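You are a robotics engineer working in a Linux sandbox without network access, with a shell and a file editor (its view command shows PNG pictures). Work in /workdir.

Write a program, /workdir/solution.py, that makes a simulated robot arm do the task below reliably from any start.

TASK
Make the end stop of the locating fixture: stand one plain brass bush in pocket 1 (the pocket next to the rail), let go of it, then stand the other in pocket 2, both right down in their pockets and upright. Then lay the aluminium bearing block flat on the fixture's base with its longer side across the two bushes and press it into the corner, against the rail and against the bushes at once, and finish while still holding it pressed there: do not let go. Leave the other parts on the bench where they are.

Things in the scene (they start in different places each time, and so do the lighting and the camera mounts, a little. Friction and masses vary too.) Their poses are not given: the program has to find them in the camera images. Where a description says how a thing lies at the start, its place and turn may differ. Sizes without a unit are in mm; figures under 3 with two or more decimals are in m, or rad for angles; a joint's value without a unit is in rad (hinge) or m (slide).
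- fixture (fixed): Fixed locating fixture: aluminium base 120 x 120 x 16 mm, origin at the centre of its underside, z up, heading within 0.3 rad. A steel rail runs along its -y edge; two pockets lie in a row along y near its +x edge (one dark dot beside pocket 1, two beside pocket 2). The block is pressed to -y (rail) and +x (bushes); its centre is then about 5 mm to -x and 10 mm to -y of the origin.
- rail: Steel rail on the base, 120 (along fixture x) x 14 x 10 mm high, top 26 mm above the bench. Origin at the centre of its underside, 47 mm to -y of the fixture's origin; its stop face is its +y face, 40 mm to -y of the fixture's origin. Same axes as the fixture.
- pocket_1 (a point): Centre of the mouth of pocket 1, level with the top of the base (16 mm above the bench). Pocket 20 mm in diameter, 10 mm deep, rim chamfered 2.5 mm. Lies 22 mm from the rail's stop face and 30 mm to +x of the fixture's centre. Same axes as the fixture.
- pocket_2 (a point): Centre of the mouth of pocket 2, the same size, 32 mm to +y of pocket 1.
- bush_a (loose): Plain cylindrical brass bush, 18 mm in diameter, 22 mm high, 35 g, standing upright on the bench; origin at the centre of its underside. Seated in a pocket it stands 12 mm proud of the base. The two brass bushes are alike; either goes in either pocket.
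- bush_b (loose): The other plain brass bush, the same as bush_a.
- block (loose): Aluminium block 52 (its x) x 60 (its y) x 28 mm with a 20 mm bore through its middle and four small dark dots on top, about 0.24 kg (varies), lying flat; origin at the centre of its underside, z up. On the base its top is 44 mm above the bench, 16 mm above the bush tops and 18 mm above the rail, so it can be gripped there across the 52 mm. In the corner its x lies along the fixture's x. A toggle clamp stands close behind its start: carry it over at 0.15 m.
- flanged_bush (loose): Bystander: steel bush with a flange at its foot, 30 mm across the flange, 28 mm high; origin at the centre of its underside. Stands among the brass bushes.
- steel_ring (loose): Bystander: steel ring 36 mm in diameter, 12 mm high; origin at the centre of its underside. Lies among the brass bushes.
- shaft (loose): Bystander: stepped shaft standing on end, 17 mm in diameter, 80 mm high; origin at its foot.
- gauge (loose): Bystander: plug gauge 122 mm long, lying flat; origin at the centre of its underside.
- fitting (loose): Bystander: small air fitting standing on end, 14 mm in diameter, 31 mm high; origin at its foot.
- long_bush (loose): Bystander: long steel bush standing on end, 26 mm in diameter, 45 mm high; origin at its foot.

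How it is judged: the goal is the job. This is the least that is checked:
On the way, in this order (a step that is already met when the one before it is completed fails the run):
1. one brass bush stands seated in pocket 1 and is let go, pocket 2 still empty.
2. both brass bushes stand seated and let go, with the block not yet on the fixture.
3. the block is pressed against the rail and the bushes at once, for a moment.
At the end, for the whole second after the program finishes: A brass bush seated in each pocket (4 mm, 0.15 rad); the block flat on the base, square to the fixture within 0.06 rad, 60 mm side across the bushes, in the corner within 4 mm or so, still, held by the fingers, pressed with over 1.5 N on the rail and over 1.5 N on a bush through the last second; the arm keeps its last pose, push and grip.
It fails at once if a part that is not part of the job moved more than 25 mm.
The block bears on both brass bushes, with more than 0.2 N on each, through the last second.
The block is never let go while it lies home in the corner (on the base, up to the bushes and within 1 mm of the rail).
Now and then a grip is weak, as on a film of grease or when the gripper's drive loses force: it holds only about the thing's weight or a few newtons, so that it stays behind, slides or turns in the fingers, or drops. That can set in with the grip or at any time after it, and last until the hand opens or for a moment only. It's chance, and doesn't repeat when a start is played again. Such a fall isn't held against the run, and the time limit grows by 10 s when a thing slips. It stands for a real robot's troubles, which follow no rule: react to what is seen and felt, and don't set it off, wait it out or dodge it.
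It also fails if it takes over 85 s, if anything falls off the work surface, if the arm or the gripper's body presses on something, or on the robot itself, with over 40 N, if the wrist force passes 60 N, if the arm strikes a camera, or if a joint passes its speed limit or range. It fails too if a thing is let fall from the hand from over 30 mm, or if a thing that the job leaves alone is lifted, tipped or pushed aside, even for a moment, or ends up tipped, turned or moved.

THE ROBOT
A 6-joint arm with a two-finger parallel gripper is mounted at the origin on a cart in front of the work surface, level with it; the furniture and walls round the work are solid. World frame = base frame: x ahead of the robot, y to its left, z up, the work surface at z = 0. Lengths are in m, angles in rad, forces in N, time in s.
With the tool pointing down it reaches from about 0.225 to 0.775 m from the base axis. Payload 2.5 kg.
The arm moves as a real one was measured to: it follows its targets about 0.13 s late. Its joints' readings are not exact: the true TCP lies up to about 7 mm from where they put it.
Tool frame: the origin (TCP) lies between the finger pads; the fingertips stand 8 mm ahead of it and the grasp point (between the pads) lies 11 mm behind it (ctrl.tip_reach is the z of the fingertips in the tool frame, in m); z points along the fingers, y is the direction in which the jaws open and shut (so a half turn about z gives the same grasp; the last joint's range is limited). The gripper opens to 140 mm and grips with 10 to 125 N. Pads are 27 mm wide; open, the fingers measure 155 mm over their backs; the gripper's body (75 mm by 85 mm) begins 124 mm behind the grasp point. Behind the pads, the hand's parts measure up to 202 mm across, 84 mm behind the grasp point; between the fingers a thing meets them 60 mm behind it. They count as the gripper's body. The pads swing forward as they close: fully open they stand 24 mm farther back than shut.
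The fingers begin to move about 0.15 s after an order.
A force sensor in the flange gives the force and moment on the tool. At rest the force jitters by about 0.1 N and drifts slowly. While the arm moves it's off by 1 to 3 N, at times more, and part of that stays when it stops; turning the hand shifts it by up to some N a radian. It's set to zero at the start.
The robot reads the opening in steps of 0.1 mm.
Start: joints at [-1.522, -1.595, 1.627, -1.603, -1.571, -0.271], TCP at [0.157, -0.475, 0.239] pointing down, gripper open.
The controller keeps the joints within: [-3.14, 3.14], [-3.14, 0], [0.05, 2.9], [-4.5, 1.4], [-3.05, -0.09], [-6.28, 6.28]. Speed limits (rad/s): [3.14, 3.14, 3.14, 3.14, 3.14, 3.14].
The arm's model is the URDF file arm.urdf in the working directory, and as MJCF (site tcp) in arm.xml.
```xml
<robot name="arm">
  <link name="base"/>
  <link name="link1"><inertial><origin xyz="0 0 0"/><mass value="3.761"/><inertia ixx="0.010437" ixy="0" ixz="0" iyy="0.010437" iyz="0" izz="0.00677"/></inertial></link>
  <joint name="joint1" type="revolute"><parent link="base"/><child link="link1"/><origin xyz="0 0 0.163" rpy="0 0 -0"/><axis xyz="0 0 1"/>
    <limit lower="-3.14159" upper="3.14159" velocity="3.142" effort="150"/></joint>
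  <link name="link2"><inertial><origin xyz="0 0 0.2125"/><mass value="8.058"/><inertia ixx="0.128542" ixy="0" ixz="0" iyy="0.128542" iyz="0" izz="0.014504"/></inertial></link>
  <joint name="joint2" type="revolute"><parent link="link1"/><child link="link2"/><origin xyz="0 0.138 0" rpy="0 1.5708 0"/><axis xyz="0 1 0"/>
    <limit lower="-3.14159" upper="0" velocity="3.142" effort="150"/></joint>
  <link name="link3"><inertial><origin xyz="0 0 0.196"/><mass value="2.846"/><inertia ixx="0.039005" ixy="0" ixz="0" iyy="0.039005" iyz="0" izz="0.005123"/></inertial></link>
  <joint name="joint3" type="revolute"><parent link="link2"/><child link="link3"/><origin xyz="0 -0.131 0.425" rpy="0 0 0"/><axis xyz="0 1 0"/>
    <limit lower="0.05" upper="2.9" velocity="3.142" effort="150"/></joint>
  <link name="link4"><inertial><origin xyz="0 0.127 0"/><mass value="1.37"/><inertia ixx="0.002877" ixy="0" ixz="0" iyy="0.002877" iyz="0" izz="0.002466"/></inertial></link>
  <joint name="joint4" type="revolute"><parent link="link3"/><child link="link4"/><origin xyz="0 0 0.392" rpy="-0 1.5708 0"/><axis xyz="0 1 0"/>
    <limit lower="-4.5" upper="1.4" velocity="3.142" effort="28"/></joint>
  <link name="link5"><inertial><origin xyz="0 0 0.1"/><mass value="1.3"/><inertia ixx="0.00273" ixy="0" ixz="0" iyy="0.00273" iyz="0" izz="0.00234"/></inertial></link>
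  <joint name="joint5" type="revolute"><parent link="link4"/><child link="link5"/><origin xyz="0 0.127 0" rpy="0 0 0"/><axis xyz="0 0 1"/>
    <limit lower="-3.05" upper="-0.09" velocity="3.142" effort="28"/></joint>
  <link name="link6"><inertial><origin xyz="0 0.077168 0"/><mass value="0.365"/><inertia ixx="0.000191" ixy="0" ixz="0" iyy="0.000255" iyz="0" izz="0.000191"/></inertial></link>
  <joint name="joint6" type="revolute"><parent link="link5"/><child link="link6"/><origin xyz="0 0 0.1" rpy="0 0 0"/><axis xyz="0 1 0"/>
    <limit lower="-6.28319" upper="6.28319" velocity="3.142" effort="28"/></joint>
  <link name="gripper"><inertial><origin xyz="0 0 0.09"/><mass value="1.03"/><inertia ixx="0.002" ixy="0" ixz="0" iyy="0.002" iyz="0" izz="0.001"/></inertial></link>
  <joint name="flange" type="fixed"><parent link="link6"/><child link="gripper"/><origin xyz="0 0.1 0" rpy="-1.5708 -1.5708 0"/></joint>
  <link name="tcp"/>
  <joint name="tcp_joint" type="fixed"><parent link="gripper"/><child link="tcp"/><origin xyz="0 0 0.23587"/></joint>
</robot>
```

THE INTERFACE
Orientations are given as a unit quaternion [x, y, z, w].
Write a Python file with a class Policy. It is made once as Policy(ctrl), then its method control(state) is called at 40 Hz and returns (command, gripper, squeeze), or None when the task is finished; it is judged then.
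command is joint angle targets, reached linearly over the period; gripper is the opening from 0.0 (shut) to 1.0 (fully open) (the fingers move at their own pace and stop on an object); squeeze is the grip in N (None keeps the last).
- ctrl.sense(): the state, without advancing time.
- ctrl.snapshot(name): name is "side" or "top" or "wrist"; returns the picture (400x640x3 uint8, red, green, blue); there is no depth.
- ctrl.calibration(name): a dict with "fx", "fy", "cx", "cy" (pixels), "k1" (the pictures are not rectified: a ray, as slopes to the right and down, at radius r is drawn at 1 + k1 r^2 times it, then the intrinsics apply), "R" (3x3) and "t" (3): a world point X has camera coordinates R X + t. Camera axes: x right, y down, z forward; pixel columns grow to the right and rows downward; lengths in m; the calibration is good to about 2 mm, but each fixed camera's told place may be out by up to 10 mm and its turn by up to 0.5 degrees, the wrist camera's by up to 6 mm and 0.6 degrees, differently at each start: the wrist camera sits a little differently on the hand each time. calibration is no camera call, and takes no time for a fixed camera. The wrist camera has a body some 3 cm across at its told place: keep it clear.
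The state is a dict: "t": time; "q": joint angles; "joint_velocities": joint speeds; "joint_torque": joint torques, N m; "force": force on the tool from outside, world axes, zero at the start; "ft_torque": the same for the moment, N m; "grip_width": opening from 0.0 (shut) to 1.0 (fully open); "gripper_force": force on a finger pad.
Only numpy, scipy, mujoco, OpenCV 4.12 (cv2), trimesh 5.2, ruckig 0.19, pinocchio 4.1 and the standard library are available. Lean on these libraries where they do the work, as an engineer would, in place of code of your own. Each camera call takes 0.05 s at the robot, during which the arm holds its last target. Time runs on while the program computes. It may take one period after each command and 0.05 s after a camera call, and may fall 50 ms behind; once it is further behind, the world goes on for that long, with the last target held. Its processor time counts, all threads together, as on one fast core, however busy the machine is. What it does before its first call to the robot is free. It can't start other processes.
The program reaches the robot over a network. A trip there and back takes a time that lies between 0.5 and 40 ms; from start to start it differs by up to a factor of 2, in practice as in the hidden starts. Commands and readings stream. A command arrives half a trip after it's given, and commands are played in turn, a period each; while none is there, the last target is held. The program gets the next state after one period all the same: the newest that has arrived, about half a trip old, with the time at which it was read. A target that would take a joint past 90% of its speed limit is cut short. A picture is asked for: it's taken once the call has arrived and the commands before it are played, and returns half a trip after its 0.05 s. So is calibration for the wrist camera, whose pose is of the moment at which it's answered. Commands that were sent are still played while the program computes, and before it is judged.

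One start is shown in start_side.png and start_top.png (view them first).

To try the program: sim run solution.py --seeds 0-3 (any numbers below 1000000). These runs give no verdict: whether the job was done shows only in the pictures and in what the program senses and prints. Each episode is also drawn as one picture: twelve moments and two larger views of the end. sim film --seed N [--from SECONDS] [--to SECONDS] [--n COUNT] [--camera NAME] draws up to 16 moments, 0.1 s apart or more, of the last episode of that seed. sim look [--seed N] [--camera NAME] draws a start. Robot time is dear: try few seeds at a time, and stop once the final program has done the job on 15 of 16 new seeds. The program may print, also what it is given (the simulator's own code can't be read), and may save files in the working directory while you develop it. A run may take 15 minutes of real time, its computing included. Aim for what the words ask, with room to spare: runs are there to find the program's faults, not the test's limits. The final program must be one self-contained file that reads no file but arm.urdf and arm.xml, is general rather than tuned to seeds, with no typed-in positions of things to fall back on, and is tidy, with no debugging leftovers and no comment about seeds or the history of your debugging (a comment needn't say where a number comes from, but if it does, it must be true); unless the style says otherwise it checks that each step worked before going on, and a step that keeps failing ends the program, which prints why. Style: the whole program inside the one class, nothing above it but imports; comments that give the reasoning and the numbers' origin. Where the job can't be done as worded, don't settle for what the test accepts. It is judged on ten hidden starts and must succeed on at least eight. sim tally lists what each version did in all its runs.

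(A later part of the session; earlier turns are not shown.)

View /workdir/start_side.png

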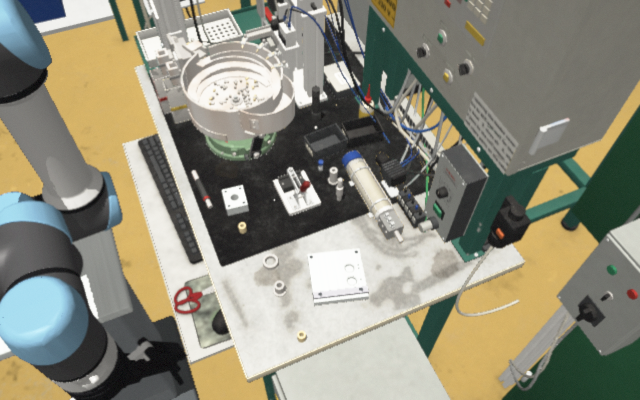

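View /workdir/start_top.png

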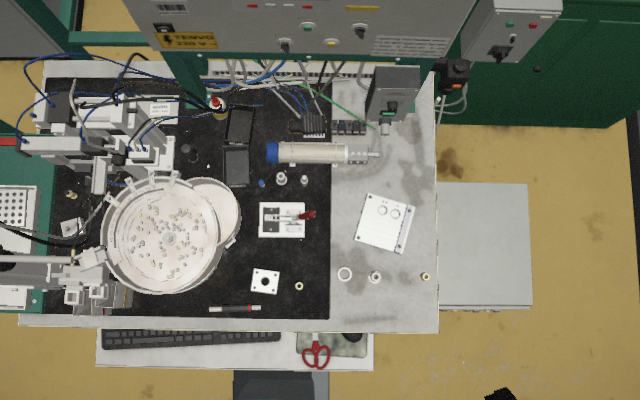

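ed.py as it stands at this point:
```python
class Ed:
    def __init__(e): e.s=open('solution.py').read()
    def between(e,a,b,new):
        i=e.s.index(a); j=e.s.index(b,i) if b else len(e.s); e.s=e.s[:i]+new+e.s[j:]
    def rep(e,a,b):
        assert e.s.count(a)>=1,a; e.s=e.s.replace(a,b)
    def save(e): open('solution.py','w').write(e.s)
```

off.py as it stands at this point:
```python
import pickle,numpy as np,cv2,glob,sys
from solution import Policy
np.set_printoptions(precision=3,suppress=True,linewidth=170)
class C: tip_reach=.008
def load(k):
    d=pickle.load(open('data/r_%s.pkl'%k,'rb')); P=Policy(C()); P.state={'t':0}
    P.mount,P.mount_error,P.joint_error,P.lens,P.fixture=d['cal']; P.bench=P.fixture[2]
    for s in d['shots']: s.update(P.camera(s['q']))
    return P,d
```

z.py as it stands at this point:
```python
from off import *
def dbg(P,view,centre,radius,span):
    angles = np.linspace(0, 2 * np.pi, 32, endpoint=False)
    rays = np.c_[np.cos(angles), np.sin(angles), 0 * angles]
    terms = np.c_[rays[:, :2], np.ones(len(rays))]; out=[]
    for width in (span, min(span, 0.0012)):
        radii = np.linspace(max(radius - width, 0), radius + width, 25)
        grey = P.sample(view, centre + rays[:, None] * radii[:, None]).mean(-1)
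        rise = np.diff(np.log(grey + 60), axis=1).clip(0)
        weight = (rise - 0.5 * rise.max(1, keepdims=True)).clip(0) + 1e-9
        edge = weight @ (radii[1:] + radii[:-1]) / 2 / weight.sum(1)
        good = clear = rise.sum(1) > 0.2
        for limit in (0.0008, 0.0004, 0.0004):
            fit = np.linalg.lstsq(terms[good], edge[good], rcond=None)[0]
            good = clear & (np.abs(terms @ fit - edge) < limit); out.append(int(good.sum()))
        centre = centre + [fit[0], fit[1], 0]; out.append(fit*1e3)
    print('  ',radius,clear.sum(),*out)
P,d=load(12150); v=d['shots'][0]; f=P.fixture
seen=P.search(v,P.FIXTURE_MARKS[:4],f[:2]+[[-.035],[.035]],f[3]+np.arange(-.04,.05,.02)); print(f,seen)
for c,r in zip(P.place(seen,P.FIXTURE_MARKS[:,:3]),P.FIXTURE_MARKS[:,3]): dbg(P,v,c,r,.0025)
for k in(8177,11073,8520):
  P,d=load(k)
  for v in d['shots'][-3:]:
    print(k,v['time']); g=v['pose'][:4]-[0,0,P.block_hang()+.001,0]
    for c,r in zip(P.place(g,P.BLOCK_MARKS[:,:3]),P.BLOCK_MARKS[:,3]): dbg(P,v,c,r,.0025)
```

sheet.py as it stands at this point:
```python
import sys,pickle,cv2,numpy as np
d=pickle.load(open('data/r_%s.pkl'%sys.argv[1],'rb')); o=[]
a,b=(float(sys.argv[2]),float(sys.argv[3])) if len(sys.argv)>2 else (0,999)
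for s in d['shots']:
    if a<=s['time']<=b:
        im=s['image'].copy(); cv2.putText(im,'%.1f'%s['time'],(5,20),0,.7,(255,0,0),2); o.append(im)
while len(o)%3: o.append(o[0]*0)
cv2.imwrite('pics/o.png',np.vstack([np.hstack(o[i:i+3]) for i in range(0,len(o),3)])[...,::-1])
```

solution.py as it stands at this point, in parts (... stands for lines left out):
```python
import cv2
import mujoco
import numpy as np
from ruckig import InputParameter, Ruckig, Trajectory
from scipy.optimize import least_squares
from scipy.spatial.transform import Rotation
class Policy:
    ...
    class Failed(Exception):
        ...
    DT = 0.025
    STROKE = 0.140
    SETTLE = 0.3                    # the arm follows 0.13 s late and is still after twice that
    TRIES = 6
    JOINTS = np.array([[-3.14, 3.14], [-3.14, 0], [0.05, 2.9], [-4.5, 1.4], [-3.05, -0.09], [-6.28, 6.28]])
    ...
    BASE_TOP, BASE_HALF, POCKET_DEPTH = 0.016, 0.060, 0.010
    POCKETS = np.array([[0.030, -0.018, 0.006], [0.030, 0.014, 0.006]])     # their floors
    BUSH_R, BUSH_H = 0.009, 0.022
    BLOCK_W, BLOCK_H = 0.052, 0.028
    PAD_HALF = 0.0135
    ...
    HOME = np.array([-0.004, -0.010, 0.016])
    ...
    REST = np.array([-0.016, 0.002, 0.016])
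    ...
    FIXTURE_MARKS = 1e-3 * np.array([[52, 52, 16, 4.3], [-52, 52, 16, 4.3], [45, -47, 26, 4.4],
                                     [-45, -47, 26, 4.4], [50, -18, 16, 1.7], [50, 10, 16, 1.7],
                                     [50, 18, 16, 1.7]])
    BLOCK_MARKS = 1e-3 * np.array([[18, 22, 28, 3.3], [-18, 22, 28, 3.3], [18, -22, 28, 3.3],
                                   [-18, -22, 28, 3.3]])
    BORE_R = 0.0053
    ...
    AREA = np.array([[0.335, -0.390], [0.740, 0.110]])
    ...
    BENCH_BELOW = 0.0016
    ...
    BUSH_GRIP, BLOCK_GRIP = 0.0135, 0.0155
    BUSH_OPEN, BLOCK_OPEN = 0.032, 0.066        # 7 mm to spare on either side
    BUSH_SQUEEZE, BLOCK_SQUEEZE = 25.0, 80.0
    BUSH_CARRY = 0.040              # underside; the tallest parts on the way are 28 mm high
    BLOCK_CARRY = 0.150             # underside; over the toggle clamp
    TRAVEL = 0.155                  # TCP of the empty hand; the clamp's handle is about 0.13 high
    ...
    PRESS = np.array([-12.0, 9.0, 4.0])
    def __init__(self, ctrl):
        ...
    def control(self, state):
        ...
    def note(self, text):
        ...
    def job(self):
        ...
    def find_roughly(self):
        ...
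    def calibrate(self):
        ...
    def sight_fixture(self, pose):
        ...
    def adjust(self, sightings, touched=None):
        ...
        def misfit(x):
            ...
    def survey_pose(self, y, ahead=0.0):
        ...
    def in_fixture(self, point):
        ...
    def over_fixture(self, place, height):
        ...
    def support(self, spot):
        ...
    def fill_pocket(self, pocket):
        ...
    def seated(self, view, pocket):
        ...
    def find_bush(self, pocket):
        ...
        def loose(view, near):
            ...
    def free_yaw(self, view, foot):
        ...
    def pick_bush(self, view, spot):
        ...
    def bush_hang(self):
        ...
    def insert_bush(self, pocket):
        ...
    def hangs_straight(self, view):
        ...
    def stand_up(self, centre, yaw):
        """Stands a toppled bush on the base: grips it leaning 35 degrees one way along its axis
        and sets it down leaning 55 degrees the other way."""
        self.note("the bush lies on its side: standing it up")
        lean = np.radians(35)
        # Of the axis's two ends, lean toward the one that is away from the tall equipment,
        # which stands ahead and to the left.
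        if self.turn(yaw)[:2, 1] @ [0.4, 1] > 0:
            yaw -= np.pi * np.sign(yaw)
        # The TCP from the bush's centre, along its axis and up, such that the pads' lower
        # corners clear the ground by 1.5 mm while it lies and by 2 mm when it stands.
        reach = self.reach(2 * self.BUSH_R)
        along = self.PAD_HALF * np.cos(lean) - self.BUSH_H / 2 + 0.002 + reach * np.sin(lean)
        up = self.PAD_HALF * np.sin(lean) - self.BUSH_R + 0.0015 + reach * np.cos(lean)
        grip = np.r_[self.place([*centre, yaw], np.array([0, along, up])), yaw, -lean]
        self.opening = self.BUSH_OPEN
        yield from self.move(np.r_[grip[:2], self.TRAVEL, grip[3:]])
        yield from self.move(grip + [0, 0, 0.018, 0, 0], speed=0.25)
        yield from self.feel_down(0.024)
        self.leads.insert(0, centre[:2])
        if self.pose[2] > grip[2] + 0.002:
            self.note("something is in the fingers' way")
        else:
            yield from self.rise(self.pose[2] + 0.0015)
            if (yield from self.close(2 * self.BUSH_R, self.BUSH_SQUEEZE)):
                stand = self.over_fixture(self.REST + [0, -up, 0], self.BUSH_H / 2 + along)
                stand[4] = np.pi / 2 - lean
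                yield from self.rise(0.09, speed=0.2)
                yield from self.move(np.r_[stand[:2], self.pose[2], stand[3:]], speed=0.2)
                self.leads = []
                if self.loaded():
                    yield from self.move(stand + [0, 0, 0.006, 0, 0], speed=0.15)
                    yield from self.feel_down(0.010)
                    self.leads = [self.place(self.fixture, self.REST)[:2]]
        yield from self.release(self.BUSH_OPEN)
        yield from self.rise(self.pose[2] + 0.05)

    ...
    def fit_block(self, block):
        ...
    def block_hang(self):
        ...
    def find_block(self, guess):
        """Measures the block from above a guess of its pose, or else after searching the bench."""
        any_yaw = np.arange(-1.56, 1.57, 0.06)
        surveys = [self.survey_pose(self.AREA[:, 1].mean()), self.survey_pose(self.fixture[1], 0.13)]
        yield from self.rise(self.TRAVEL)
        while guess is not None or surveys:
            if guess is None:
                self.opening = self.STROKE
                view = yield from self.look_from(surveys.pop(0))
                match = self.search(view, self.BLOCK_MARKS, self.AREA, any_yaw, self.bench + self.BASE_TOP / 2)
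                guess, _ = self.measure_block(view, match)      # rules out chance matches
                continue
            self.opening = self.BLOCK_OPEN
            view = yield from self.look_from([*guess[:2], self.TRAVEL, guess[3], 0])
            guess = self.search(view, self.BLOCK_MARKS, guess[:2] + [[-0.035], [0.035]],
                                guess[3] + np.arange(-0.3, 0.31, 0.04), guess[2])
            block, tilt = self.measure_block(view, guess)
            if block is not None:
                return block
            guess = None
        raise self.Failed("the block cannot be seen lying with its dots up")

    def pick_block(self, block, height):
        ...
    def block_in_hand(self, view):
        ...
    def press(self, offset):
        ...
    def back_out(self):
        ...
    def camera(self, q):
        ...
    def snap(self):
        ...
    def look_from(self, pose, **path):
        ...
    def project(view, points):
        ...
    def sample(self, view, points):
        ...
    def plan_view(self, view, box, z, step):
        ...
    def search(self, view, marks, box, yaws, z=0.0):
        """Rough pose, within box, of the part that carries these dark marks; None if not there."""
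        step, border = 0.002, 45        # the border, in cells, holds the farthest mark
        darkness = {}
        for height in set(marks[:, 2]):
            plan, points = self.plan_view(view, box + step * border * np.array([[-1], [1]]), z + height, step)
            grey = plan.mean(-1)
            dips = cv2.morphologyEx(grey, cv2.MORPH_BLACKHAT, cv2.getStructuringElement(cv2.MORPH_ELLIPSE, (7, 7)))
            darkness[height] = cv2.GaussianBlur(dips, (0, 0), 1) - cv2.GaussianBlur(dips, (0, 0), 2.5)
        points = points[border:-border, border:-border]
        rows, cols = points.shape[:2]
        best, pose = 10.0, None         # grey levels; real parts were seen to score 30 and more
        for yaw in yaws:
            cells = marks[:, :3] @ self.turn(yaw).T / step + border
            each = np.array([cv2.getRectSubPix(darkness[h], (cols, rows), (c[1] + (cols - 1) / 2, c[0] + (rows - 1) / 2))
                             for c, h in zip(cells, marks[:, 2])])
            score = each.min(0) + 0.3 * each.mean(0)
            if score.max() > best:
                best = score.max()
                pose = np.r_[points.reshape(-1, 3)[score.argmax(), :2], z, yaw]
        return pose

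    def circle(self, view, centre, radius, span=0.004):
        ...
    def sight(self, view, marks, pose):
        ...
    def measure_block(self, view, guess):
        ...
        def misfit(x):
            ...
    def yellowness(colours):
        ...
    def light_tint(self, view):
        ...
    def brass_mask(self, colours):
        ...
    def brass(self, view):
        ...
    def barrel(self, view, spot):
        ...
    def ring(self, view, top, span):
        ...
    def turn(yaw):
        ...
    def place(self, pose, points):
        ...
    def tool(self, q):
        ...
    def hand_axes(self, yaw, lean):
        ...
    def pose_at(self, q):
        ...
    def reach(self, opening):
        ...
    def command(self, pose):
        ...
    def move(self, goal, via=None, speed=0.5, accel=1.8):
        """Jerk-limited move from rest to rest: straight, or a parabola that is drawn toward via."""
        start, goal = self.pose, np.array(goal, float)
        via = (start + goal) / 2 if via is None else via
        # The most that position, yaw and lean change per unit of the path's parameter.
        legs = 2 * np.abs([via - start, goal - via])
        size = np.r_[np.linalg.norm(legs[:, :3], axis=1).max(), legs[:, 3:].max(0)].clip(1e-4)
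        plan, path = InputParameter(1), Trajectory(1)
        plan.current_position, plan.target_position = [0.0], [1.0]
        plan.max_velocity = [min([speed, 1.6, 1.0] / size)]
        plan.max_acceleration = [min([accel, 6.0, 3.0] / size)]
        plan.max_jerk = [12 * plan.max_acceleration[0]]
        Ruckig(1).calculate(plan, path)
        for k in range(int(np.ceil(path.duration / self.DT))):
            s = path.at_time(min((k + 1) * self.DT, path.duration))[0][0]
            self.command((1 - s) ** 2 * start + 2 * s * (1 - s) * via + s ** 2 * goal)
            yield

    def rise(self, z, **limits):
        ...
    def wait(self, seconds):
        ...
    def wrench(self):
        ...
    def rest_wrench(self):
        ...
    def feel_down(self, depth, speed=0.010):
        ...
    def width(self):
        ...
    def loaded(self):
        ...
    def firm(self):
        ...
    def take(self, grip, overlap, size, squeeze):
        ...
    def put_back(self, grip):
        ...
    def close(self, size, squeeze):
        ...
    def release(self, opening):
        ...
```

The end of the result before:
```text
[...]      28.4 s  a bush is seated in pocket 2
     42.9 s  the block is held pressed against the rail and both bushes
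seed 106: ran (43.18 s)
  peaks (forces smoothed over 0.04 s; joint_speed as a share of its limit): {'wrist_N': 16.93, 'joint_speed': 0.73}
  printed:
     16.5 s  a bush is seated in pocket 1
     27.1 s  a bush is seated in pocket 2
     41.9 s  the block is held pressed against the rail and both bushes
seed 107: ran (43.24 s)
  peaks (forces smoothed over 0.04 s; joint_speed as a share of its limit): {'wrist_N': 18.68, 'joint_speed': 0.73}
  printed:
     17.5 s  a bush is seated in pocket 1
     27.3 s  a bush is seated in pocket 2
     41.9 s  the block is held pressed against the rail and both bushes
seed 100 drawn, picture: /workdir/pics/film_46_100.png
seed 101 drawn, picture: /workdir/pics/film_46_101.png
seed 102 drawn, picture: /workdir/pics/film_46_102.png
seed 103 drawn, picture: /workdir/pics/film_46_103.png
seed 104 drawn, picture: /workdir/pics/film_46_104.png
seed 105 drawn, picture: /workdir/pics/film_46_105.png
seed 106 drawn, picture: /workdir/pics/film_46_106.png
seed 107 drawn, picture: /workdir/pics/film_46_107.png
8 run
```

```bash
cd /workdir; python - <<'E'
from ed import *
e=Ed()
e.rep("block, tilt = self.measure_block(view, guess)","block, _ = self.measure_block(view, guess)")
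e.rep('''            each = np.array([cv2.getRectSubPix(darkness[h], (cols, rows), (c[1] + (cols - 1) / 2, c[0] + (rows - 1) / 2))
                             for c, h in zip(cells, marks[:, 2])])
''','''            centres = cells[:, 1::-1] + [(cols - 1) / 2, (rows - 1) / 2]
            each = np.array([cv2.getRectSubPix(darkness[h], (cols, rows), tuple(c))
                             for c, h in zip(centres, marks[:, 2])])
''')
e.save()
E
mk(){ cat solution.py dbg.py; sed "s/__WHAT__/$1/;s/__FRAC__/$2/" inj.py; }; mk .018 .45 > dev.py; sim run dev.py --seeds 8,40,41 | grep -v -e " cal " -e closed
```

```text
seed 8: ran (5.87 s)
  peaks (forces smoothed over 0.04 s; joint_speed as a share of its limit): {'wrist_N': 2.24, 'joint_speed': 0.76}
  printed:
    Traceback (most recent call last):
      File "/workdir/dev.py", line 864, in control
        try: r=super().control(st)
               ~~~~~~~~~~~~~~~^^^^
      File "/workdir/dev.py", line 82, in control
        next(self.program)
        ~~~~^^^^^^^^^^^^^^
      File "/workdir/dev.py", line 99, in job
        yield from self.calibrate()
      File "/workdir/dev.py", line 131, in calibrate
        yield from self.move([*spot[:2], spot[2] + 0.009, self.fixture[3], 0], speed=0.15)
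      File "/workdir/dev.py", line 887, in move
        if not hasattr(s,'arm') and s.opening==0 and s.holds(s.WHAT) and np.linalg.norm(s.pose[:2]-goal[:2])>.05: s.arm=(s.pose[:2].copy(),np.array(goal[:2]))
                                                     ^^^^^^^
    AttributeError: 'Policy' object has no attribute 'holds'
    
    key 9038
seed 40: ran (5.97 s, 0.05 s of it while the program computed)
  peaks (forces smoothed over 0.04 s; joint_speed as a share of its limit): {'wrist_N': 2.29, 'joint_speed': 0.73}
  printed:
    Traceback (most recent call last):
      File "/workdir/dev.py", line 864, in control
        try: r=super().control(st)
               ~~~~~~~~~~~~~~~^^^^
      File "/workdir/dev.py", line 82, in control
        next(self.program)
        ~~~~^^^^^^^^^^^^^^
      File "/workdir/dev.py", line 99, in job
        yield from self.calibrate()
      File "/workdir/dev.py", line 131, in calibrate
        yield from self.move([*spot[:2], spot[2] + 0.009, self.fixture[3], 0], speed=0.15)
      File "/workdir/dev.py", line 887, in move
        if not hasattr(s,'arm') and s.opening==0 and s.holds(s.WHAT) and np.linalg.norm(s.pose[:2]-goal[:2])>.05: s.arm=(s.pose[:2].copy(),np.array(goal[:2]))
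                                                     ^^^^^^^
    AttributeError: 'Policy' object has no attribute 'holds'
    
    key 10396
seed 41: ran (5.87 s)
  peaks (forces smoothed over 0.04 s; joint_speed as a share of its limit): {'wrist_N': 2.24, 'joint_speed': 0.74}
  printed:
    Traceback (most recent call last):
      File "/workdir/dev.py", line 864, in control
        try: r=super().control(st)
               ~~~~~~~~~~~~~~~^^^^
      File "/workdir/dev.py", line 82, in control
        next(self.program)
        ~~~~^^^^^^^^^^^^^^
      File "/workdir/dev.py", line 99, in job
        yield from self.calibrate()
      File "/workdir/dev.py", line 131, in calibrate
        yield from self.move([*spot[:2], spot[2] + 0.009, self.fixture[3], 0], speed=0.15)
      File "/workdir/dev.py", line 887, in move
        if not hasattr(s,'arm') and s.opening==0 and s.holds(s.WHAT) and np.linalg.norm(s.pose[:2]-goal[:2])>.05: s.arm=(s.pose[:2].copy(),np.array(goal[:2]))
                                                     ^^^^^^^
    AttributeError: 'Policy' object has no attribute 'holds'
    
    key 9782
seed 8 drawn, picture: /workdir/pics/film_49_8.png
seed 40 drawn, picture: /workdir/pics/film_49_40.png
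seed 41 drawn, picture: /workdir/pics/film_49_41.png
3 run
```

```bash
cd /workdir; sed -i 's/s.holds(s.WHAT)/abs(s.width()-s.WHAT)<.006/' inj.py; mk(){ cat solution.py dbg.py; sed "s/__WHAT__/$1/;s/__FRAC__/$2/" inj.py; }; mk .018 .45 > dev.py; sim run dev.py --seeds 8,40,41 | grep -v -e " cal " -e closed
```

```text
seed 8: ran (63.17 s, 0.05 s of it while the program computed)
  peaks (forces smoothed over 0.04 s; joint_speed as a share of its limit): {'wrist_N': 16.1, 'joint_speed': 0.76}
  printed:
      6.4 s  touch 8.3 of 20.0
     11.6 s  the grip on the bush is weak or lost
     17.5 s  INJECT
     18.8 s  the bush dropped on the way
     32.0 s  touch 12.7 of 16.5
     33.1 s  a bush is seated in pocket 1
     37.5 s  the grip is not firm
     46.2 s  touch 12.7 of 16.5
     47.3 s  a bush is seated in pocket 2
     61.8 s  the block is held pressed against the rail and both bushes
    key 9038
seed 40: ran (56.4 s, 0.05 s of it while the program computed)
  peaks (forces smoothed over 0.04 s; joint_speed as a share of its limit): {'wrist_N': 16.9, 'joint_speed': 0.73}
  printed:
      6.4 s  touch 7.6 of 20.0
     13.6 s  INJECT
     14.9 s  the bush dropped on the way
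     27.8 s  touch 12.7 of 16.5
     28.9 s  a bush is seated in pocket 1
     39.3 s  touch 12.5 of 16.5
     40.4 s  a bush is seated in pocket 2
     55.0 s  the block is held pressed against the rail and both bushes
    key 10396
seed 41: ran (53.98 s, 0.05 s of it while the program computed)
  peaks (forces smoothed over 0.04 s; joint_speed as a share of its limit): {'wrist_N': 17.3, 'joint_speed': 0.74}
  printed:
      6.5 s  touch 8.9 of 20.0
     12.2 s  INJECT
     13.6 s  the bush dropped on the way
     26.4 s  touch 12.7 of 16.5
     27.5 s  a bush is seated in pocket 1
     37.1 s  touch 12.6 of 16.5
     38.2 s  a bush is seated in pocket 2
     52.6 s  the block is held pressed against the rail and both bushes
    key 9782
seed 8 drawn, picture: /workdir/pics/film_52_8.png
seed 40 drawn, picture: /workdir/pics/film_52_40.png
seed 41 drawn, picture: /workdir/pics/film_52_41.png
3 run
```

```bash
cd /workdir; (cat solution.py dbg.py; cat <<'E'
_Q=Policy
class Policy(_Q):
    def insert_bush(s,p):
        if p==1 and not hasattr(s,'did'):
            s.did=1; yaw=[-1.4,.9][int(s.fixture[0]*1e4)%2]; s.note('TOPPLE %.1f'%yaw)
            yield from s.move([*s.pose[:2],.07,yaw,.85]); yield from s.move([*s.pose[:2],.035,yaw,.85],speed=.1); yield from s.feel_down(.03,.015); yield from s.release(.032); yield from s.wait(.5); yield from s.rise(.1); s.leads=[]; return False
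        return (yield from super().insert_bush(p))
E
) > dev.py; sim run dev.py --seeds 42-44 | grep -v -e " cal "
```

```text
seed 42: ran (30.81 s)
  peaks (forces smoothed over 0.04 s; joint_speed as a share of its limit): {'wrist_N': 13.9, 'joint_speed': 0.73}
  printed:
      6.5 s  touch 8.6 of 20.0
     12.6 s  closed 15.6 26.3 N yaw -1.57
     17.7 s  touch 15.2 of 16.5
     18.8 s  a bush is seated in pocket 1
     23.2 s  the grip is not firm
     23.2 s  closed 16.6 11.5 N yaw 0.00
     27.7 s  closed 15.3 26.5 N yaw 0.00
     28.3 s  TOPPLE 0.9
    Stopped at 29.5 s: a pose is out of the arm's reach
    key 12462
seed 43: ran (68.33 s, 0.05 s of it while the program computed)
  peaks (forces smoothed over 0.04 s; joint_speed as a share of its limit): {'wrist_N': 15.04, 'joint_speed': 0.74}
  printed:
      6.5 s  touch 8.7 of 20.0
     11.1 s  closed 15.2 26.4 N yaw 0.00
     16.0 s  touch 12.7 of 16.5
     17.1 s  a bush is seated in pocket 1
     21.6 s  closed 15.2 26.4 N yaw 0.00
     22.3 s  TOPPLE 0.9
     25.8 s  touch 17.1 of 30.0
     31.7 s  the bush lies on its side: standing it up
     37.1 s  touch 21.6 of 24.0
     37.8 s  closed 15.3 27.3 N yaw -2.45
     42.1 s  touch 5.8 of 10.0
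     47.8 s  closed 15.3 26.4 N yaw 0.00
     51.6 s  touch 13.9 of 16.5
     52.7 s  a bush is seated in pocket 2
     57.4 s  closed 47.9 79.1 N yaw -0.72
     67.0 s  the block is held pressed against the rail and both bushes
    key 8107
seed 44: ran (49.36 s)
  peaks (forces smoothed over 0.04 s; joint_speed as a share of its limit): {'wrist_N': 14.83, 'joint_speed': 0.75}
  printed:
      6.5 s  touch 8.6 of 20.0
     11.0 s  closed 15.2 26.4 N yaw 0.00
     15.9 s  touch 12.4 of 16.5
     17.0 s  a bush is seated in pocket 1
     22.1 s  closed 15.2 26.4 N yaw 0.79
     22.7 s  the grip on the bush is weak or lost
     27.6 s  closed 15.2 26.4 N yaw 0.00
     28.2 s  TOPPLE -1.4
     31.9 s  touch 16.6 of 30.0
     37.2 s  the bush lies on its side: standing it up
     42.0 s  touch 22.0 of 24.0
     42.7 s  closed 15.3 27.3 N yaw 1.46
     47.0 s  touch 5.8 of 10.0
    Stopped at 48.0 s: a pose is out of the arm's reach
    key 8051
seed 42 drawn, picture: /workdir/pics/film_55_42.png
seed 43 drawn, picture: /workdir/pics/film_55_43.png
seed 44 drawn, picture: /workdir/pics/film_55_44.png
3 run
```

```bash
cd /workdir; python - <<'E'
from ed import *
e=Ed()
e.rep('''        # which stands ahead and to the left.
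        if self.turn(yaw)[:2, 1] @ [0.4, 1] > 0:
            yaw -= np.pi * np.sign(yaw)
''','''        # which stands ahead and to the left, unless that puts the wrist (0.34 behind the TCP)
        # at the edge of the arm's reach.
        def awkward(yaw):
            toward = self.turn(yaw)[:2, 1]
            radius = np.linalg.norm(centre[:2] + 0.34 * np.sin(lean) * toward)
            return not 0.3 < radius < 0.77, toward @ [0.4, 1]

        yaw = min(yaw, yaw - np.copysign(np.pi, yaw), key=awkward)
''')
e.rep('''                stand = self.over_fixture(self.REST + [0, -up, 0], self.BUSH_H / 2 + along)
                stand[4] = np.pi / 2 - lean
''','''                # Turned 0.9 rad, the hand leans over the low parts between fixture and robot.
                stand = self.over_fixture(self.REST + self.turn(-0.9) @ [0, -up, 0], self.BUSH_H / 2 + along)
                stand[3:] = self.fixture[3] - 0.9, np.pi / 2 - lean
''')
e.save()
E
cat > z.py <<'E'
from off import *
import itertools
rng=np.random.default_rng(0); bad=0; vmax=0; q3=0; lo=9
for i in range(250):
    P=Policy(C()); P.note=lambda t:None
    P.fixture=np.array([rng.uniform(.55,.64),rng.uniform(-.33,-.18),0,rng.uniform(-.3,.3)])
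    c=np.array([rng.uniform(.37,.69),rng.uniform(-.38,-.08),.009]); yaw=rng.uniform(-np.pi/2,np.pi/2)
    P.q=np.array([-1.522,-1.595,1.627,-1.603,-1.571,-.271]); P.pose=P.pose_at(P.q)
    P.state=dict(t=0,force=np.zeros(3),ft_torque=np.zeros(3),grip_width=.11,gripper_force=25)
    def prog():
        yield from P.move([c[0],c[1]+.045,.155,P.fixture[3],0]); yield from P.stand_up(c,yaw); yield from P.rise(.155); yield from P.move([P.fixture[0]-.016,P.fixture[1]+.047,.155,P.fixture[3],0])
    try:
        q=P.q
        for _ in prog():
            vmax=max(vmax,np.abs(P.q-q).max()/.025); q=P.q; q3=max(q3,q[2]); lo=min(lo,P.data.xpos[3:7,2].min())
    except P.Failed: bad+=1; print(c,yaw,P.pose,P.q)
print(bad,vmax,q3,lo)
E
python z.py; sed -n '/^_Q=Policy/,$p' dev.py > top.py; cat solution.py dbg.py top.py > dev.py; sim run dev.py --seeds 44 | tail -n 12; sim film --seed 44 --from 30 --to 56 --n 12
```

```text
0 3.161940528822438 2.6173029902999 0.19218537209285028
     42.7 s  touch 6.1 of 10.0
     49.0 s  closed 15.3 26.4 N yaw 0.79
     53.1 s  touch 13.9 of 16.5
     54.2 s  a bush is seated in pocket 2
     59.1 s  closed 47.9 78.8 N yaw -0.32
     63.1 s  the block is not held well: setting it down to grip it anew
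     65.0 s  touch 17.7 of 27.0
     69.2 s  closed 47.7 80.3 N yaw -0.00
     76.8 s  the block is held pressed against the rail and both bushes
    key 8051
seed 44 drawn, picture: /workdir/pics/film_56_44.png
1 run
picture: /workdir/pics/part_1_44.png
```

View /workdir/pics/part_1_44.png

```bash
cd /workdir; python - <<'E'
from off import *
P,d=load(8051)
for st,p,o in d['log'][::6]:
    if 59<st['t']<63.5: print(round(st['t'],2),p[2],round(st['grip_width']*140,1),round(st['gripper_force'],1))
for v in d['shots']:
    if 59<v['time']<64: e=v['pose'][:4]-[0,0,P.block_hang(),0]; print(v['time'],P.measure_block(v,e),e)
E
```

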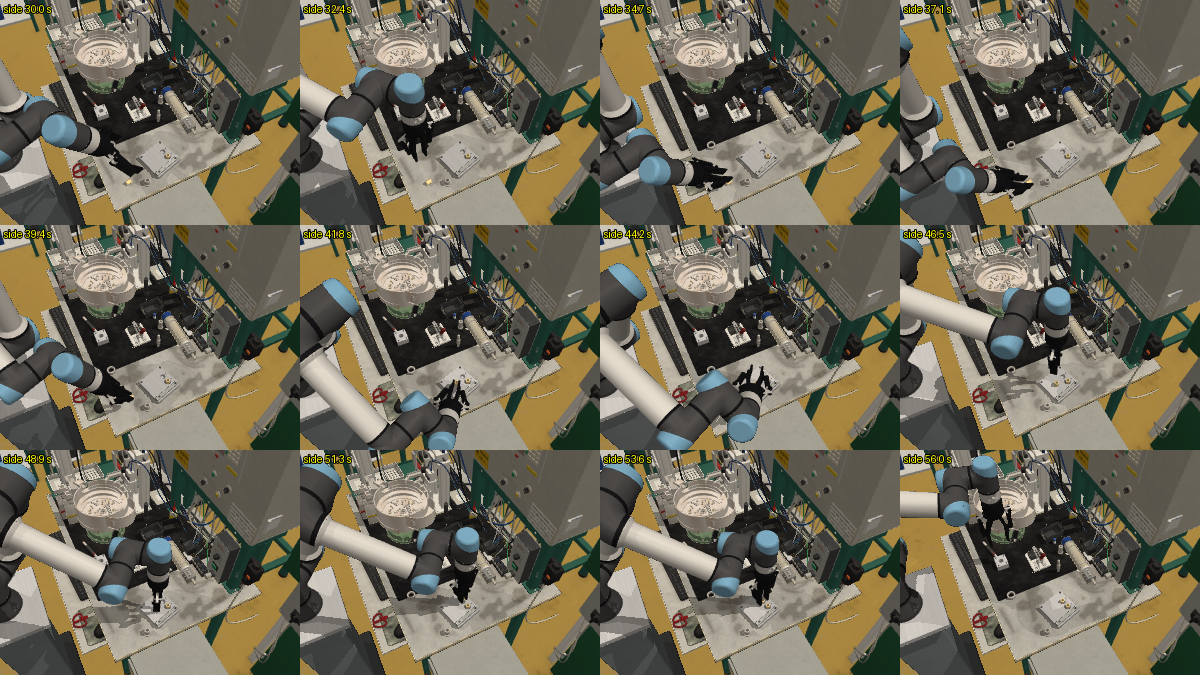

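```text
59.05 0.02181134329358806 47.9 78.8
59.2 0.025176327808419705 47.9 78.7
59.35 0.03877245921727523 47.7 79.6
59.5 0.039811343293588056 47.7 79.6
59.65 0.039811343293588056 47.7 79.6
59.86 0.04065509329358805 47.7 79.6
60.01 0.05690625070099546 47.7 79.6
60.16 0.09481250070099546 47.7 79.6
60.31 0.13843723903207664 47.7 79.6
60.46 0.16520054750928273 47.7 79.6
60.61 0.17083796024800027 47.7 79.6
60.76 0.1708379602480003 47.7 79.6
60.91 0.17083796024800027 50.9 20.6
61.06 0.17083796024800027 46.6 87.0
61.21 0.17083796024800024 46.6 87.0
61.36 0.17083796024800027 46.6 87.1
61.51 0.1708379602480003 46.6 87.1
61.66 0.17083796024800027 46.6 87.1
61.81 0.17083796024800024 46.6 87.1
61.96 0.17083796024800027 46.6 87.1
62.11 0.16999421024800027 46.6 87.1
62.26 0.15374305284059284 46.6 87.1
62.41 0.11627893154806915 46.6 87.1
62.56 0.07945945781724081 46.6 87.1
62.71 0.0640963627892861 46.6 87.1
62.86 0.06343796024800023 46.6 87.1
63.01 0.06343796024800023 46.6 87.1
63.23 0.06343796024800023 46.6 87.1
63.38 0.06343796024800023 46.6 87.1
59.75 (array([ 0.442,  0.025,  0.018, -0.042]), np.float64(0.0015856995441949355)) [ 0.442  0.026  0.019 -0.042]
63.1083 (array([ 0.557, -0.298,  0.035,  0.279]), np.float64(0.01599289190503217)) [ 0.557 -0.299  0.042  0.28 ]
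```

```bash
cd /workdir; python - <<'E'
from ed import *
e=Ed()
e.rep('''        plan.max_velocity = [min([speed, 1.6, 1.0] / size)]
''','''        # Leaning swings the wrist round as well, so less of the joints' speed is left for turning.
        plan.max_velocity = [min([speed, 1.6 if size[2] < 0.1 else 1.15, 0.8] / size)]
''')
e.save()
E
python z.py; md5sum solution.py; sim run solution.py --seeds 200-215 | grep -v -e printed -e drawn
```

```text
0 2.431593815527542 2.6173029902999003 0.19218537209285028
3e8bb85e0ce884fa150587022534bd4d  solution.py
seed 200: ran (43.48 s)
  peaks (forces smoothed over 0.04 s; joint_speed as a share of its limit): {'wrist_N': 16.53, 'joint_speed': 0.72}
     16.7 s  a bush is seated in pocket 1
     27.1 s  a bush is seated in pocket 2
     42.2 s  the block is held pressed against the rail and both bushes
seed 201: ran (43.05 s)
  peaks (forces smoothed over 0.04 s; joint_speed as a share of its limit): {'wrist_N': 16.12, 'joint_speed': 0.75}
     16.9 s  a bush is seated in pocket 1
     27.2 s  a bush is seated in pocket 2
     41.7 s  the block is held pressed against the rail and both bushes
seed 202: ran (43.56 s)
  peaks (forces smoothed over 0.04 s; joint_speed as a share of its limit): {'wrist_N': 15.25, 'joint_speed': 0.72}
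     16.8 s  a bush is seated in pocket 1
     27.4 s  a bush is seated in pocket 2
     42.2 s  the block is held pressed against the rail and both bushes
seed 203: ran (43.33 s, 0.05 s of it while the program computed)
  peaks (forces smoothed over 0.04 s; joint_speed as a share of its limit): {'wrist_N': 17.13, 'joint_speed': 0.72}
     17.7 s  a bush is seated in pocket 1
     27.4 s  a bush is seated in pocket 2
     42.0 s  the block is held pressed against the rail and both bushes
seed 204: ran (45.57 s, 0.05 s of it while the program computed)
  peaks (forces smoothed over 0.04 s; joint_speed as a share of its limit): {'wrist_N': 15.84, 'joint_speed': 0.74}
     18.4 s  a bush is seated in pocket 1
     28.5 s  a bush is seated in pocket 2
     44.3 s  the block is held pressed against the rail and both bushes
seed 205: ran (71.83 s)
  peaks (forces smoothed over 0.04 s; joint_speed as a share of its limit): {'wrist_N': 10.59, 'joint_speed': 0.71}
     15.0 s  the bush dropped on the way
     29.7 s  a bush is seated in pocket 1
     31.6 s  the bush lies on its side: standing it up
     35.1 s  something is in the fingers' way
     38.5 s  the bush lies on its side: standing it up
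     42.1 s  something is in the fingers' way
     45.5 s  the bush lies on its side: standing it up
     49.0 s  something is in the fingers' way
     52.3 s  the bush lies on its side: standing it up
     55.9 s  something is in the fingers' way
     59.2 s  the bush lies on its side: standing it up
     62.8 s  something is in the fingers' way
     66.1 s  the bush lies on its side: standing it up
     69.7 s  something is in the fingers' way
    Stopped at 70.5 s: could not seat a bush in pocket 2
seed 206: ran (47.33 s)
  peaks (forces smoothed over 0.04 s; joint_speed as a share of its limit): {'wrist_N': 14.94, 'joint_speed': 0.74}
     16.1 s  a bush is seated in pocket 1
     27.1 s  a bush is seated in pocket 2
     31.8 s  the grip is not firm
     46.0 s  the block is held pressed against the rail and both bushes
seed 207: ran (52.63 s)
  peaks (forces smoothed over 0.04 s; joint_speed as a share of its limit): {'wrist_N': 17.69, 'joint_speed': 0.72}
     16.4 s  a bush is seated in pocket 1
     24.8 s  the bush has moved in the fingers: setting it down to grip it anew
     36.4 s  a bush is seated in pocket 2
     51.3 s  the block is held pressed against the rail and both bushes
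seed 208: ran (44.04 s)
  peaks (forces smoothed over 0.04 s; joint_speed as a share of its limit): {'wrist_N': 15.6, 'joint_speed': 0.71}
     17.4 s  a bush is seated in pocket 1
     27.9 s  a bush is seated in pocket 2
     42.7 s  the block is held pressed against the rail and both bushes
seed 209: ran (43.71 s)
  peaks (forces smoothed over 0.04 s; joint_speed as a share of its limit): {'wrist_N': 15.03, 'joint_speed': 0.73}
     17.1 s  a bush is seated in pocket 1
     28.0 s  a bush is seated in pocket 2
     42.4 s  the block is held pressed against the rail and both bushes
seed 210: ran (43.97 s)
  peaks (forces smoothed over 0.04 s; joint_speed as a share of its limit): {'wrist_N': 17.6, 'joint_speed': 0.73}
     17.3 s  a bush is seated in pocket 1
     27.7 s  a bush is seated in pocket 2
     42.7 s  the block is held pressed against the rail and both bushes
seed 211: ran (47.83 s)
  peaks (forces smoothed over 0.04 s; joint_speed as a share of its limit): {'wrist_N': 16.27, 'joint_speed': 0.73}
     17.7 s  a bush is seated in pocket 1
     27.6 s  a bush is seated in pocket 2
     32.3 s  the grip is not firm
     46.5 s  the block is held pressed against the rail and both bushes
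seed 212: ran (43.06 s)
  peaks (forces smoothed over 0.04 s; joint_speed as a share of its limit): {'wrist_N': 16.36, 'joint_speed': 0.73}
     16.2 s  a bush is seated in pocket 1
     27.1 s  a bush is seated in pocket 2
     41.8 s  the block is held pressed against the rail and both bushes
seed 213: ran (44.51 s)
  peaks (forces smoothed over 0.04 s; joint_speed as a share of its limit): {'wrist_N': 17.33, 'joint_speed': 0.72}
     18.1 s  a bush is seated in pocket 1
     28.1 s  a bush is seated in pocket 2
     43.2 s  the block is held pressed against the rail and both bushes
seed 214: ran (43.61 s)
  peaks (forces smoothed over 0.04 s; joint_speed as a share of its limit): {'wrist_N': 17.65, 'joint_speed': 0.71}
     17.5 s  a bush is seated in pocket 1
     27.4 s  a bush is seated in pocket 2
     42.3 s  the block is held pressed against the rail and both bushes
seed 215: ran (46.77 s, 0.05 s of it while the program computed)
  peaks (forces smoothed over 0.04 s; joint_speed as a share of its limit): {'wrist_N': 16.52, 'joint_speed': 0.72}
     18.3 s  a bush is seated in pocket 1
     30.2 s  a bush is seated in pocket 2
     45.5 s  the block is held pressed against the rail and both bushes
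16 run
```

```bash
cd /workdir; sim film --seed 205 --from 12 --to 36 --n 16 --camera wrist; python - <<'E'
import cv2,glob,numpy as np
o=[]
for s in range(200,216):
    im=cv2.imread(glob.glob('pics/film_*_%d.png'%s)[-1]); a=im[780:1080,130:470].copy(); cv2.putText(a,str(s),(3,20),0,.7,(0,0,255),2); o.append(a)
cv2.imwrite('pics/o.png',np.vstack([np.hstack(o[i:i+4]) for i in range(0,16,4)]))
E
ls -t pics | head -3
```

View /workdir/pics/o.png

```text
picture: /workdir/pics/part_2_205.png
o.png
part_2_205.png
film_72_215.png
```

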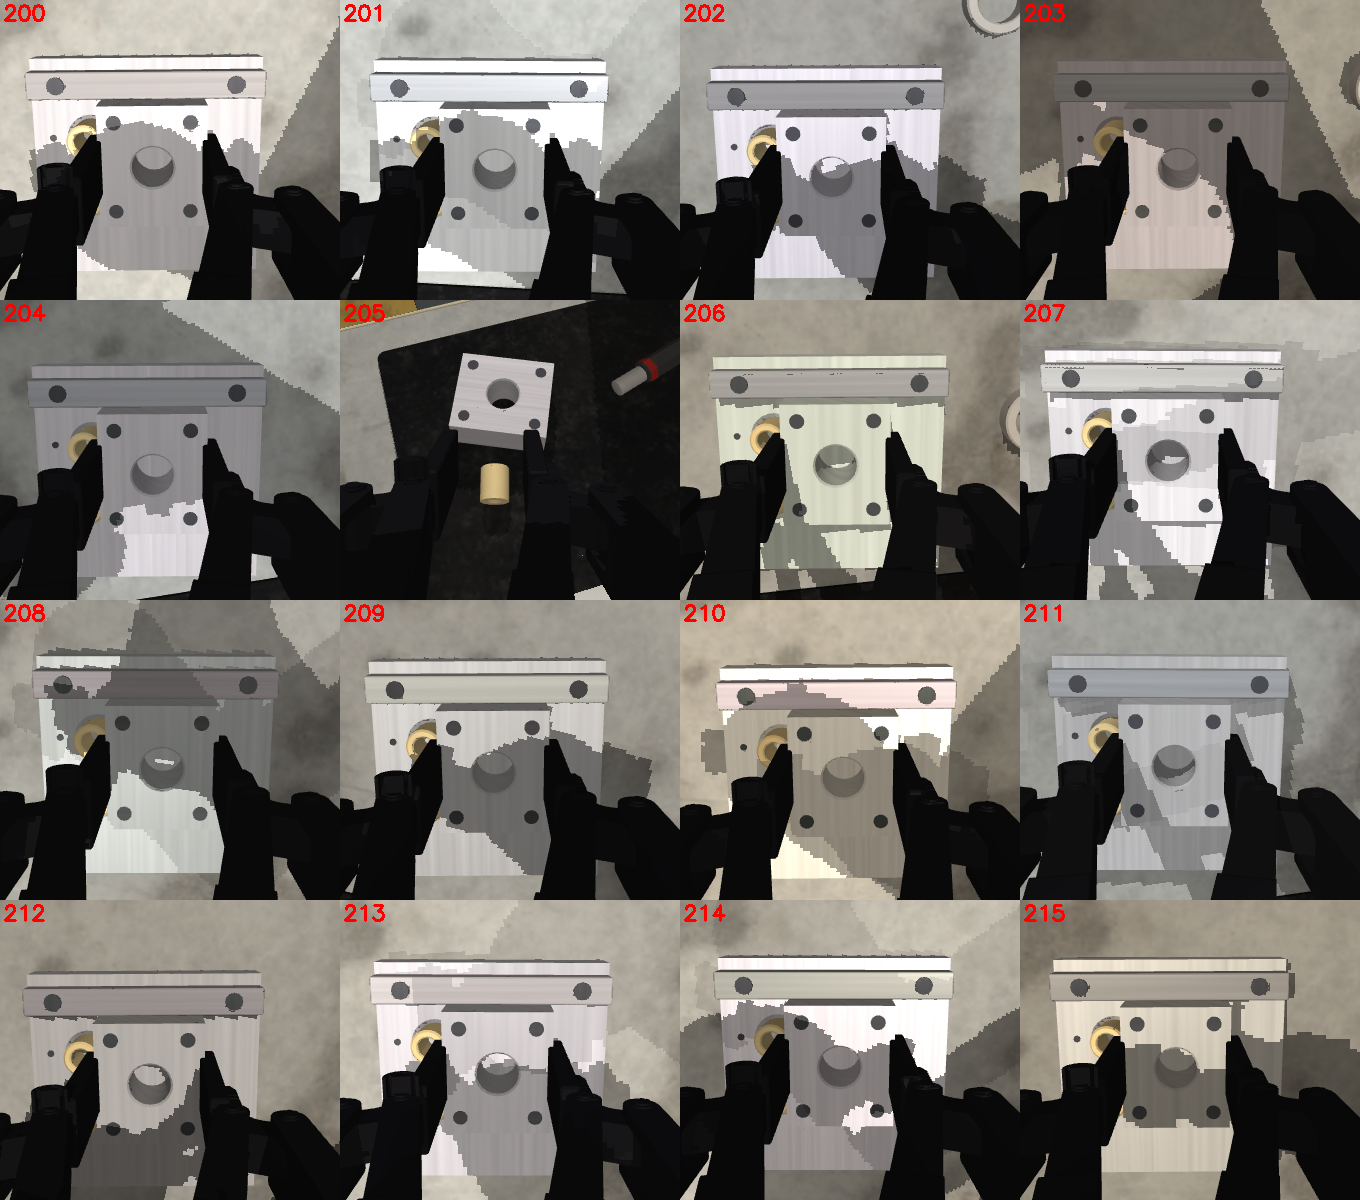

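```bash
cd /workdir; sim film --seed 205 --from 31.5 --to 36 --n 8 --camera side; sim film --seed 205 --from 34.9 --to 35.1 --n 2 --camera top; sim film --seed 205 --from 34.9 --to 35.1 --n 1 --camera wrist; sim tally solution.py
```

View /workdir/pics/part_2_205.png

```text
picture: /workdir/pics/part_3_205.png
picture: /workdir/pics/part_4_205.png
picture: /workdir/pics/part_5_205.png
versions 1-8: 21 runs
version 9, dev.py: 3 runs, on seeds 6,8-9; peak wrist force 18 N, highest fall 29 mm, largest shift of a thing to be left alone 0 mm
version 10, dev.py: 2 runs, on seeds 10-11; peak wrist force 15 N, highest fall 112 mm, largest shift of a thing to be left alone 0 mm
version 11, dev2.py: 2 runs, on seeds 12-13; peak wrist force 17 N, highest fall 113 mm, largest shift of a thing to be left alone 0 mm
version 12, dev.py: 8 runs, on seeds 20-27; peak wrist force 18 N, highest fall 1 mm, largest shift of a thing to be left alone 0 mm
version 13, dev.py: 1 runs, on seeds 30; peak wrist force 15 N, highest fall 0 mm, largest shift of a thing to be left alone 0 mm
version 14, dev2.py: 1 runs, on seeds 31; peak wrist force 18 N, highest fall 0 mm, largest shift of a thing to be left alone 0 mm
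version 15, solution.py: 8 runs, on seeds 100-107; peak wrist force 19 N, highest fall 0 mm, largest shift of a thing to be left alone 0 mm
version 16, dev.py: 3 runs, on seeds 8,40-41; peak wrist force 2 N, highest fall 0 mm, largest shift of a thing to be left alone 0 mm
version 17, dev.py: 3 runs, on seeds 8,40-41; peak wrist force 17 N, highest fall 30 mm, largest shift of a thing to be left alone 0 mm
version 18, dev.py: 3 runs, on seeds 42-44; peak wrist force 15 N, highest fall 1 mm, largest shift of a thing to be left alone 0 mm
version 19, dev.py: 1 runs, on seeds 44; peak wrist force 18 N, highest fall 0 mm, largest shift of a thing to be left alone 0 mm
version 20, solution.py as it stands: 16 runs, on seeds 200-215; peak wrist force 18 N, highest fall 10 mm, largest shift of a thing to be left alone 0 mm
```

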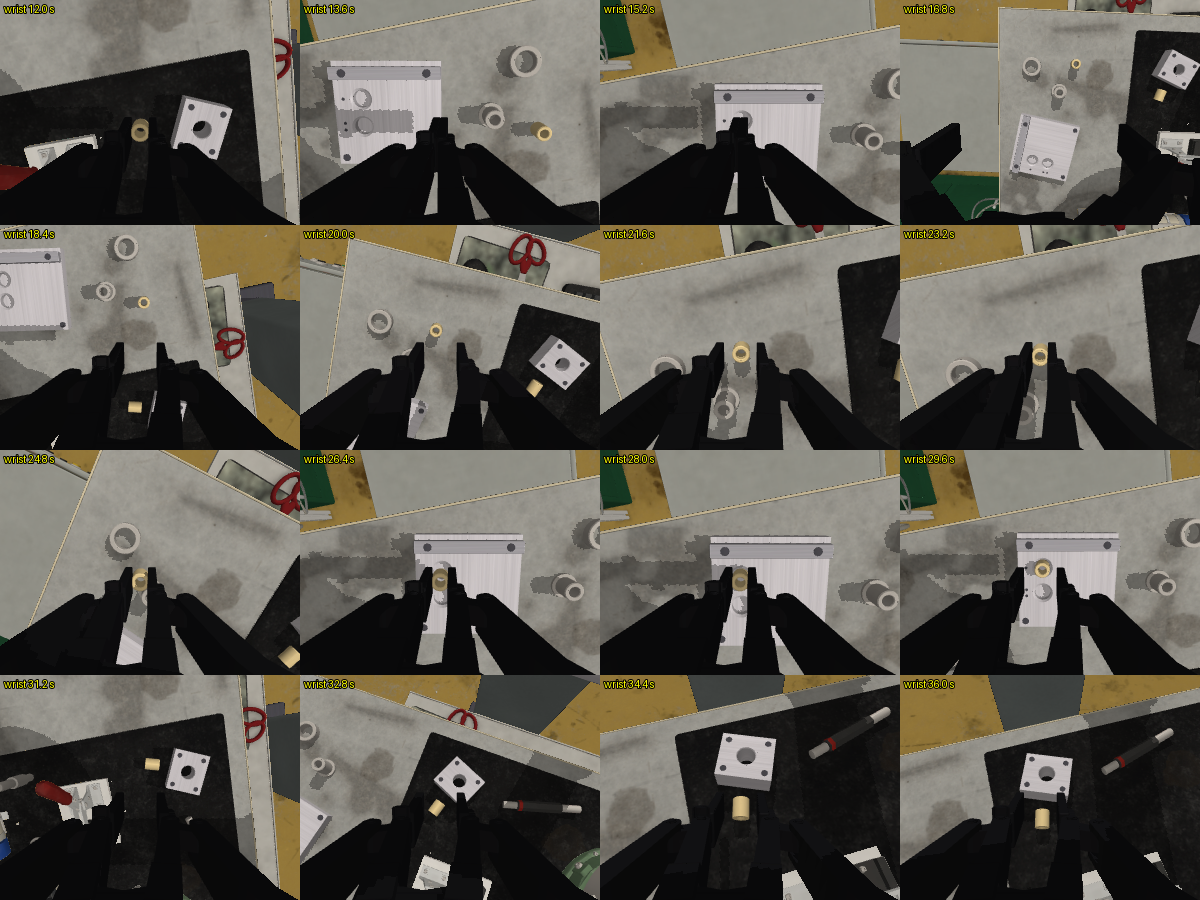

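View /workdir/pics/part_3_205.png

View /workdir/pics/part_4_205.png

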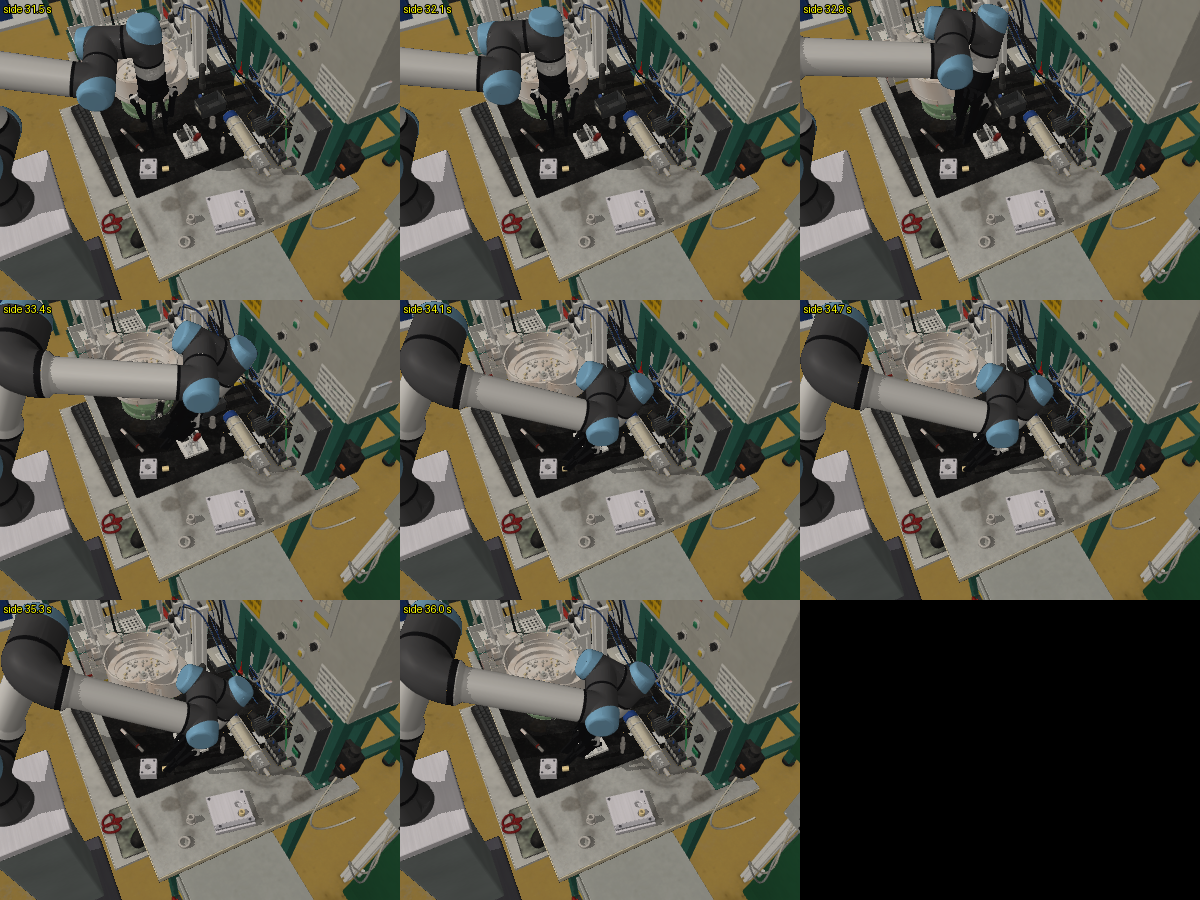

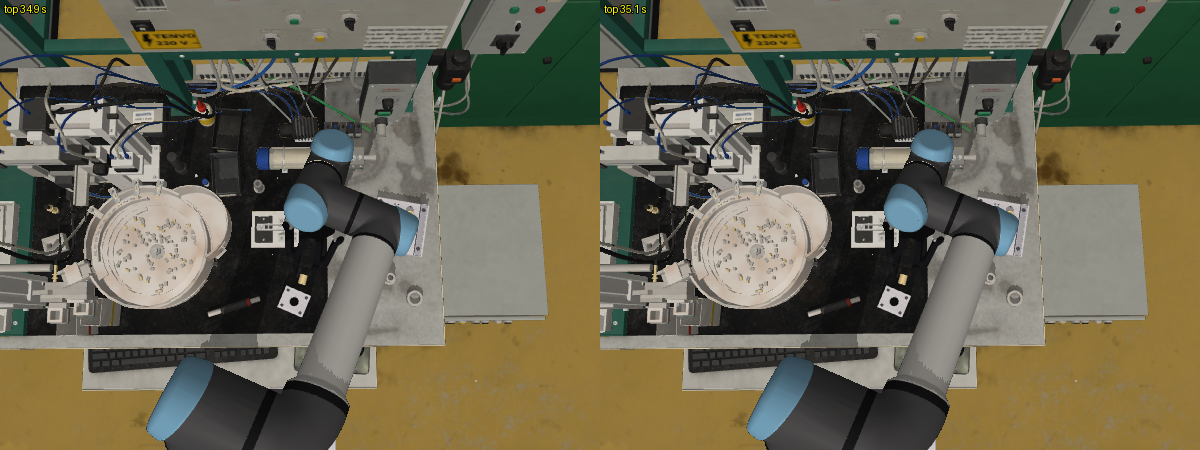

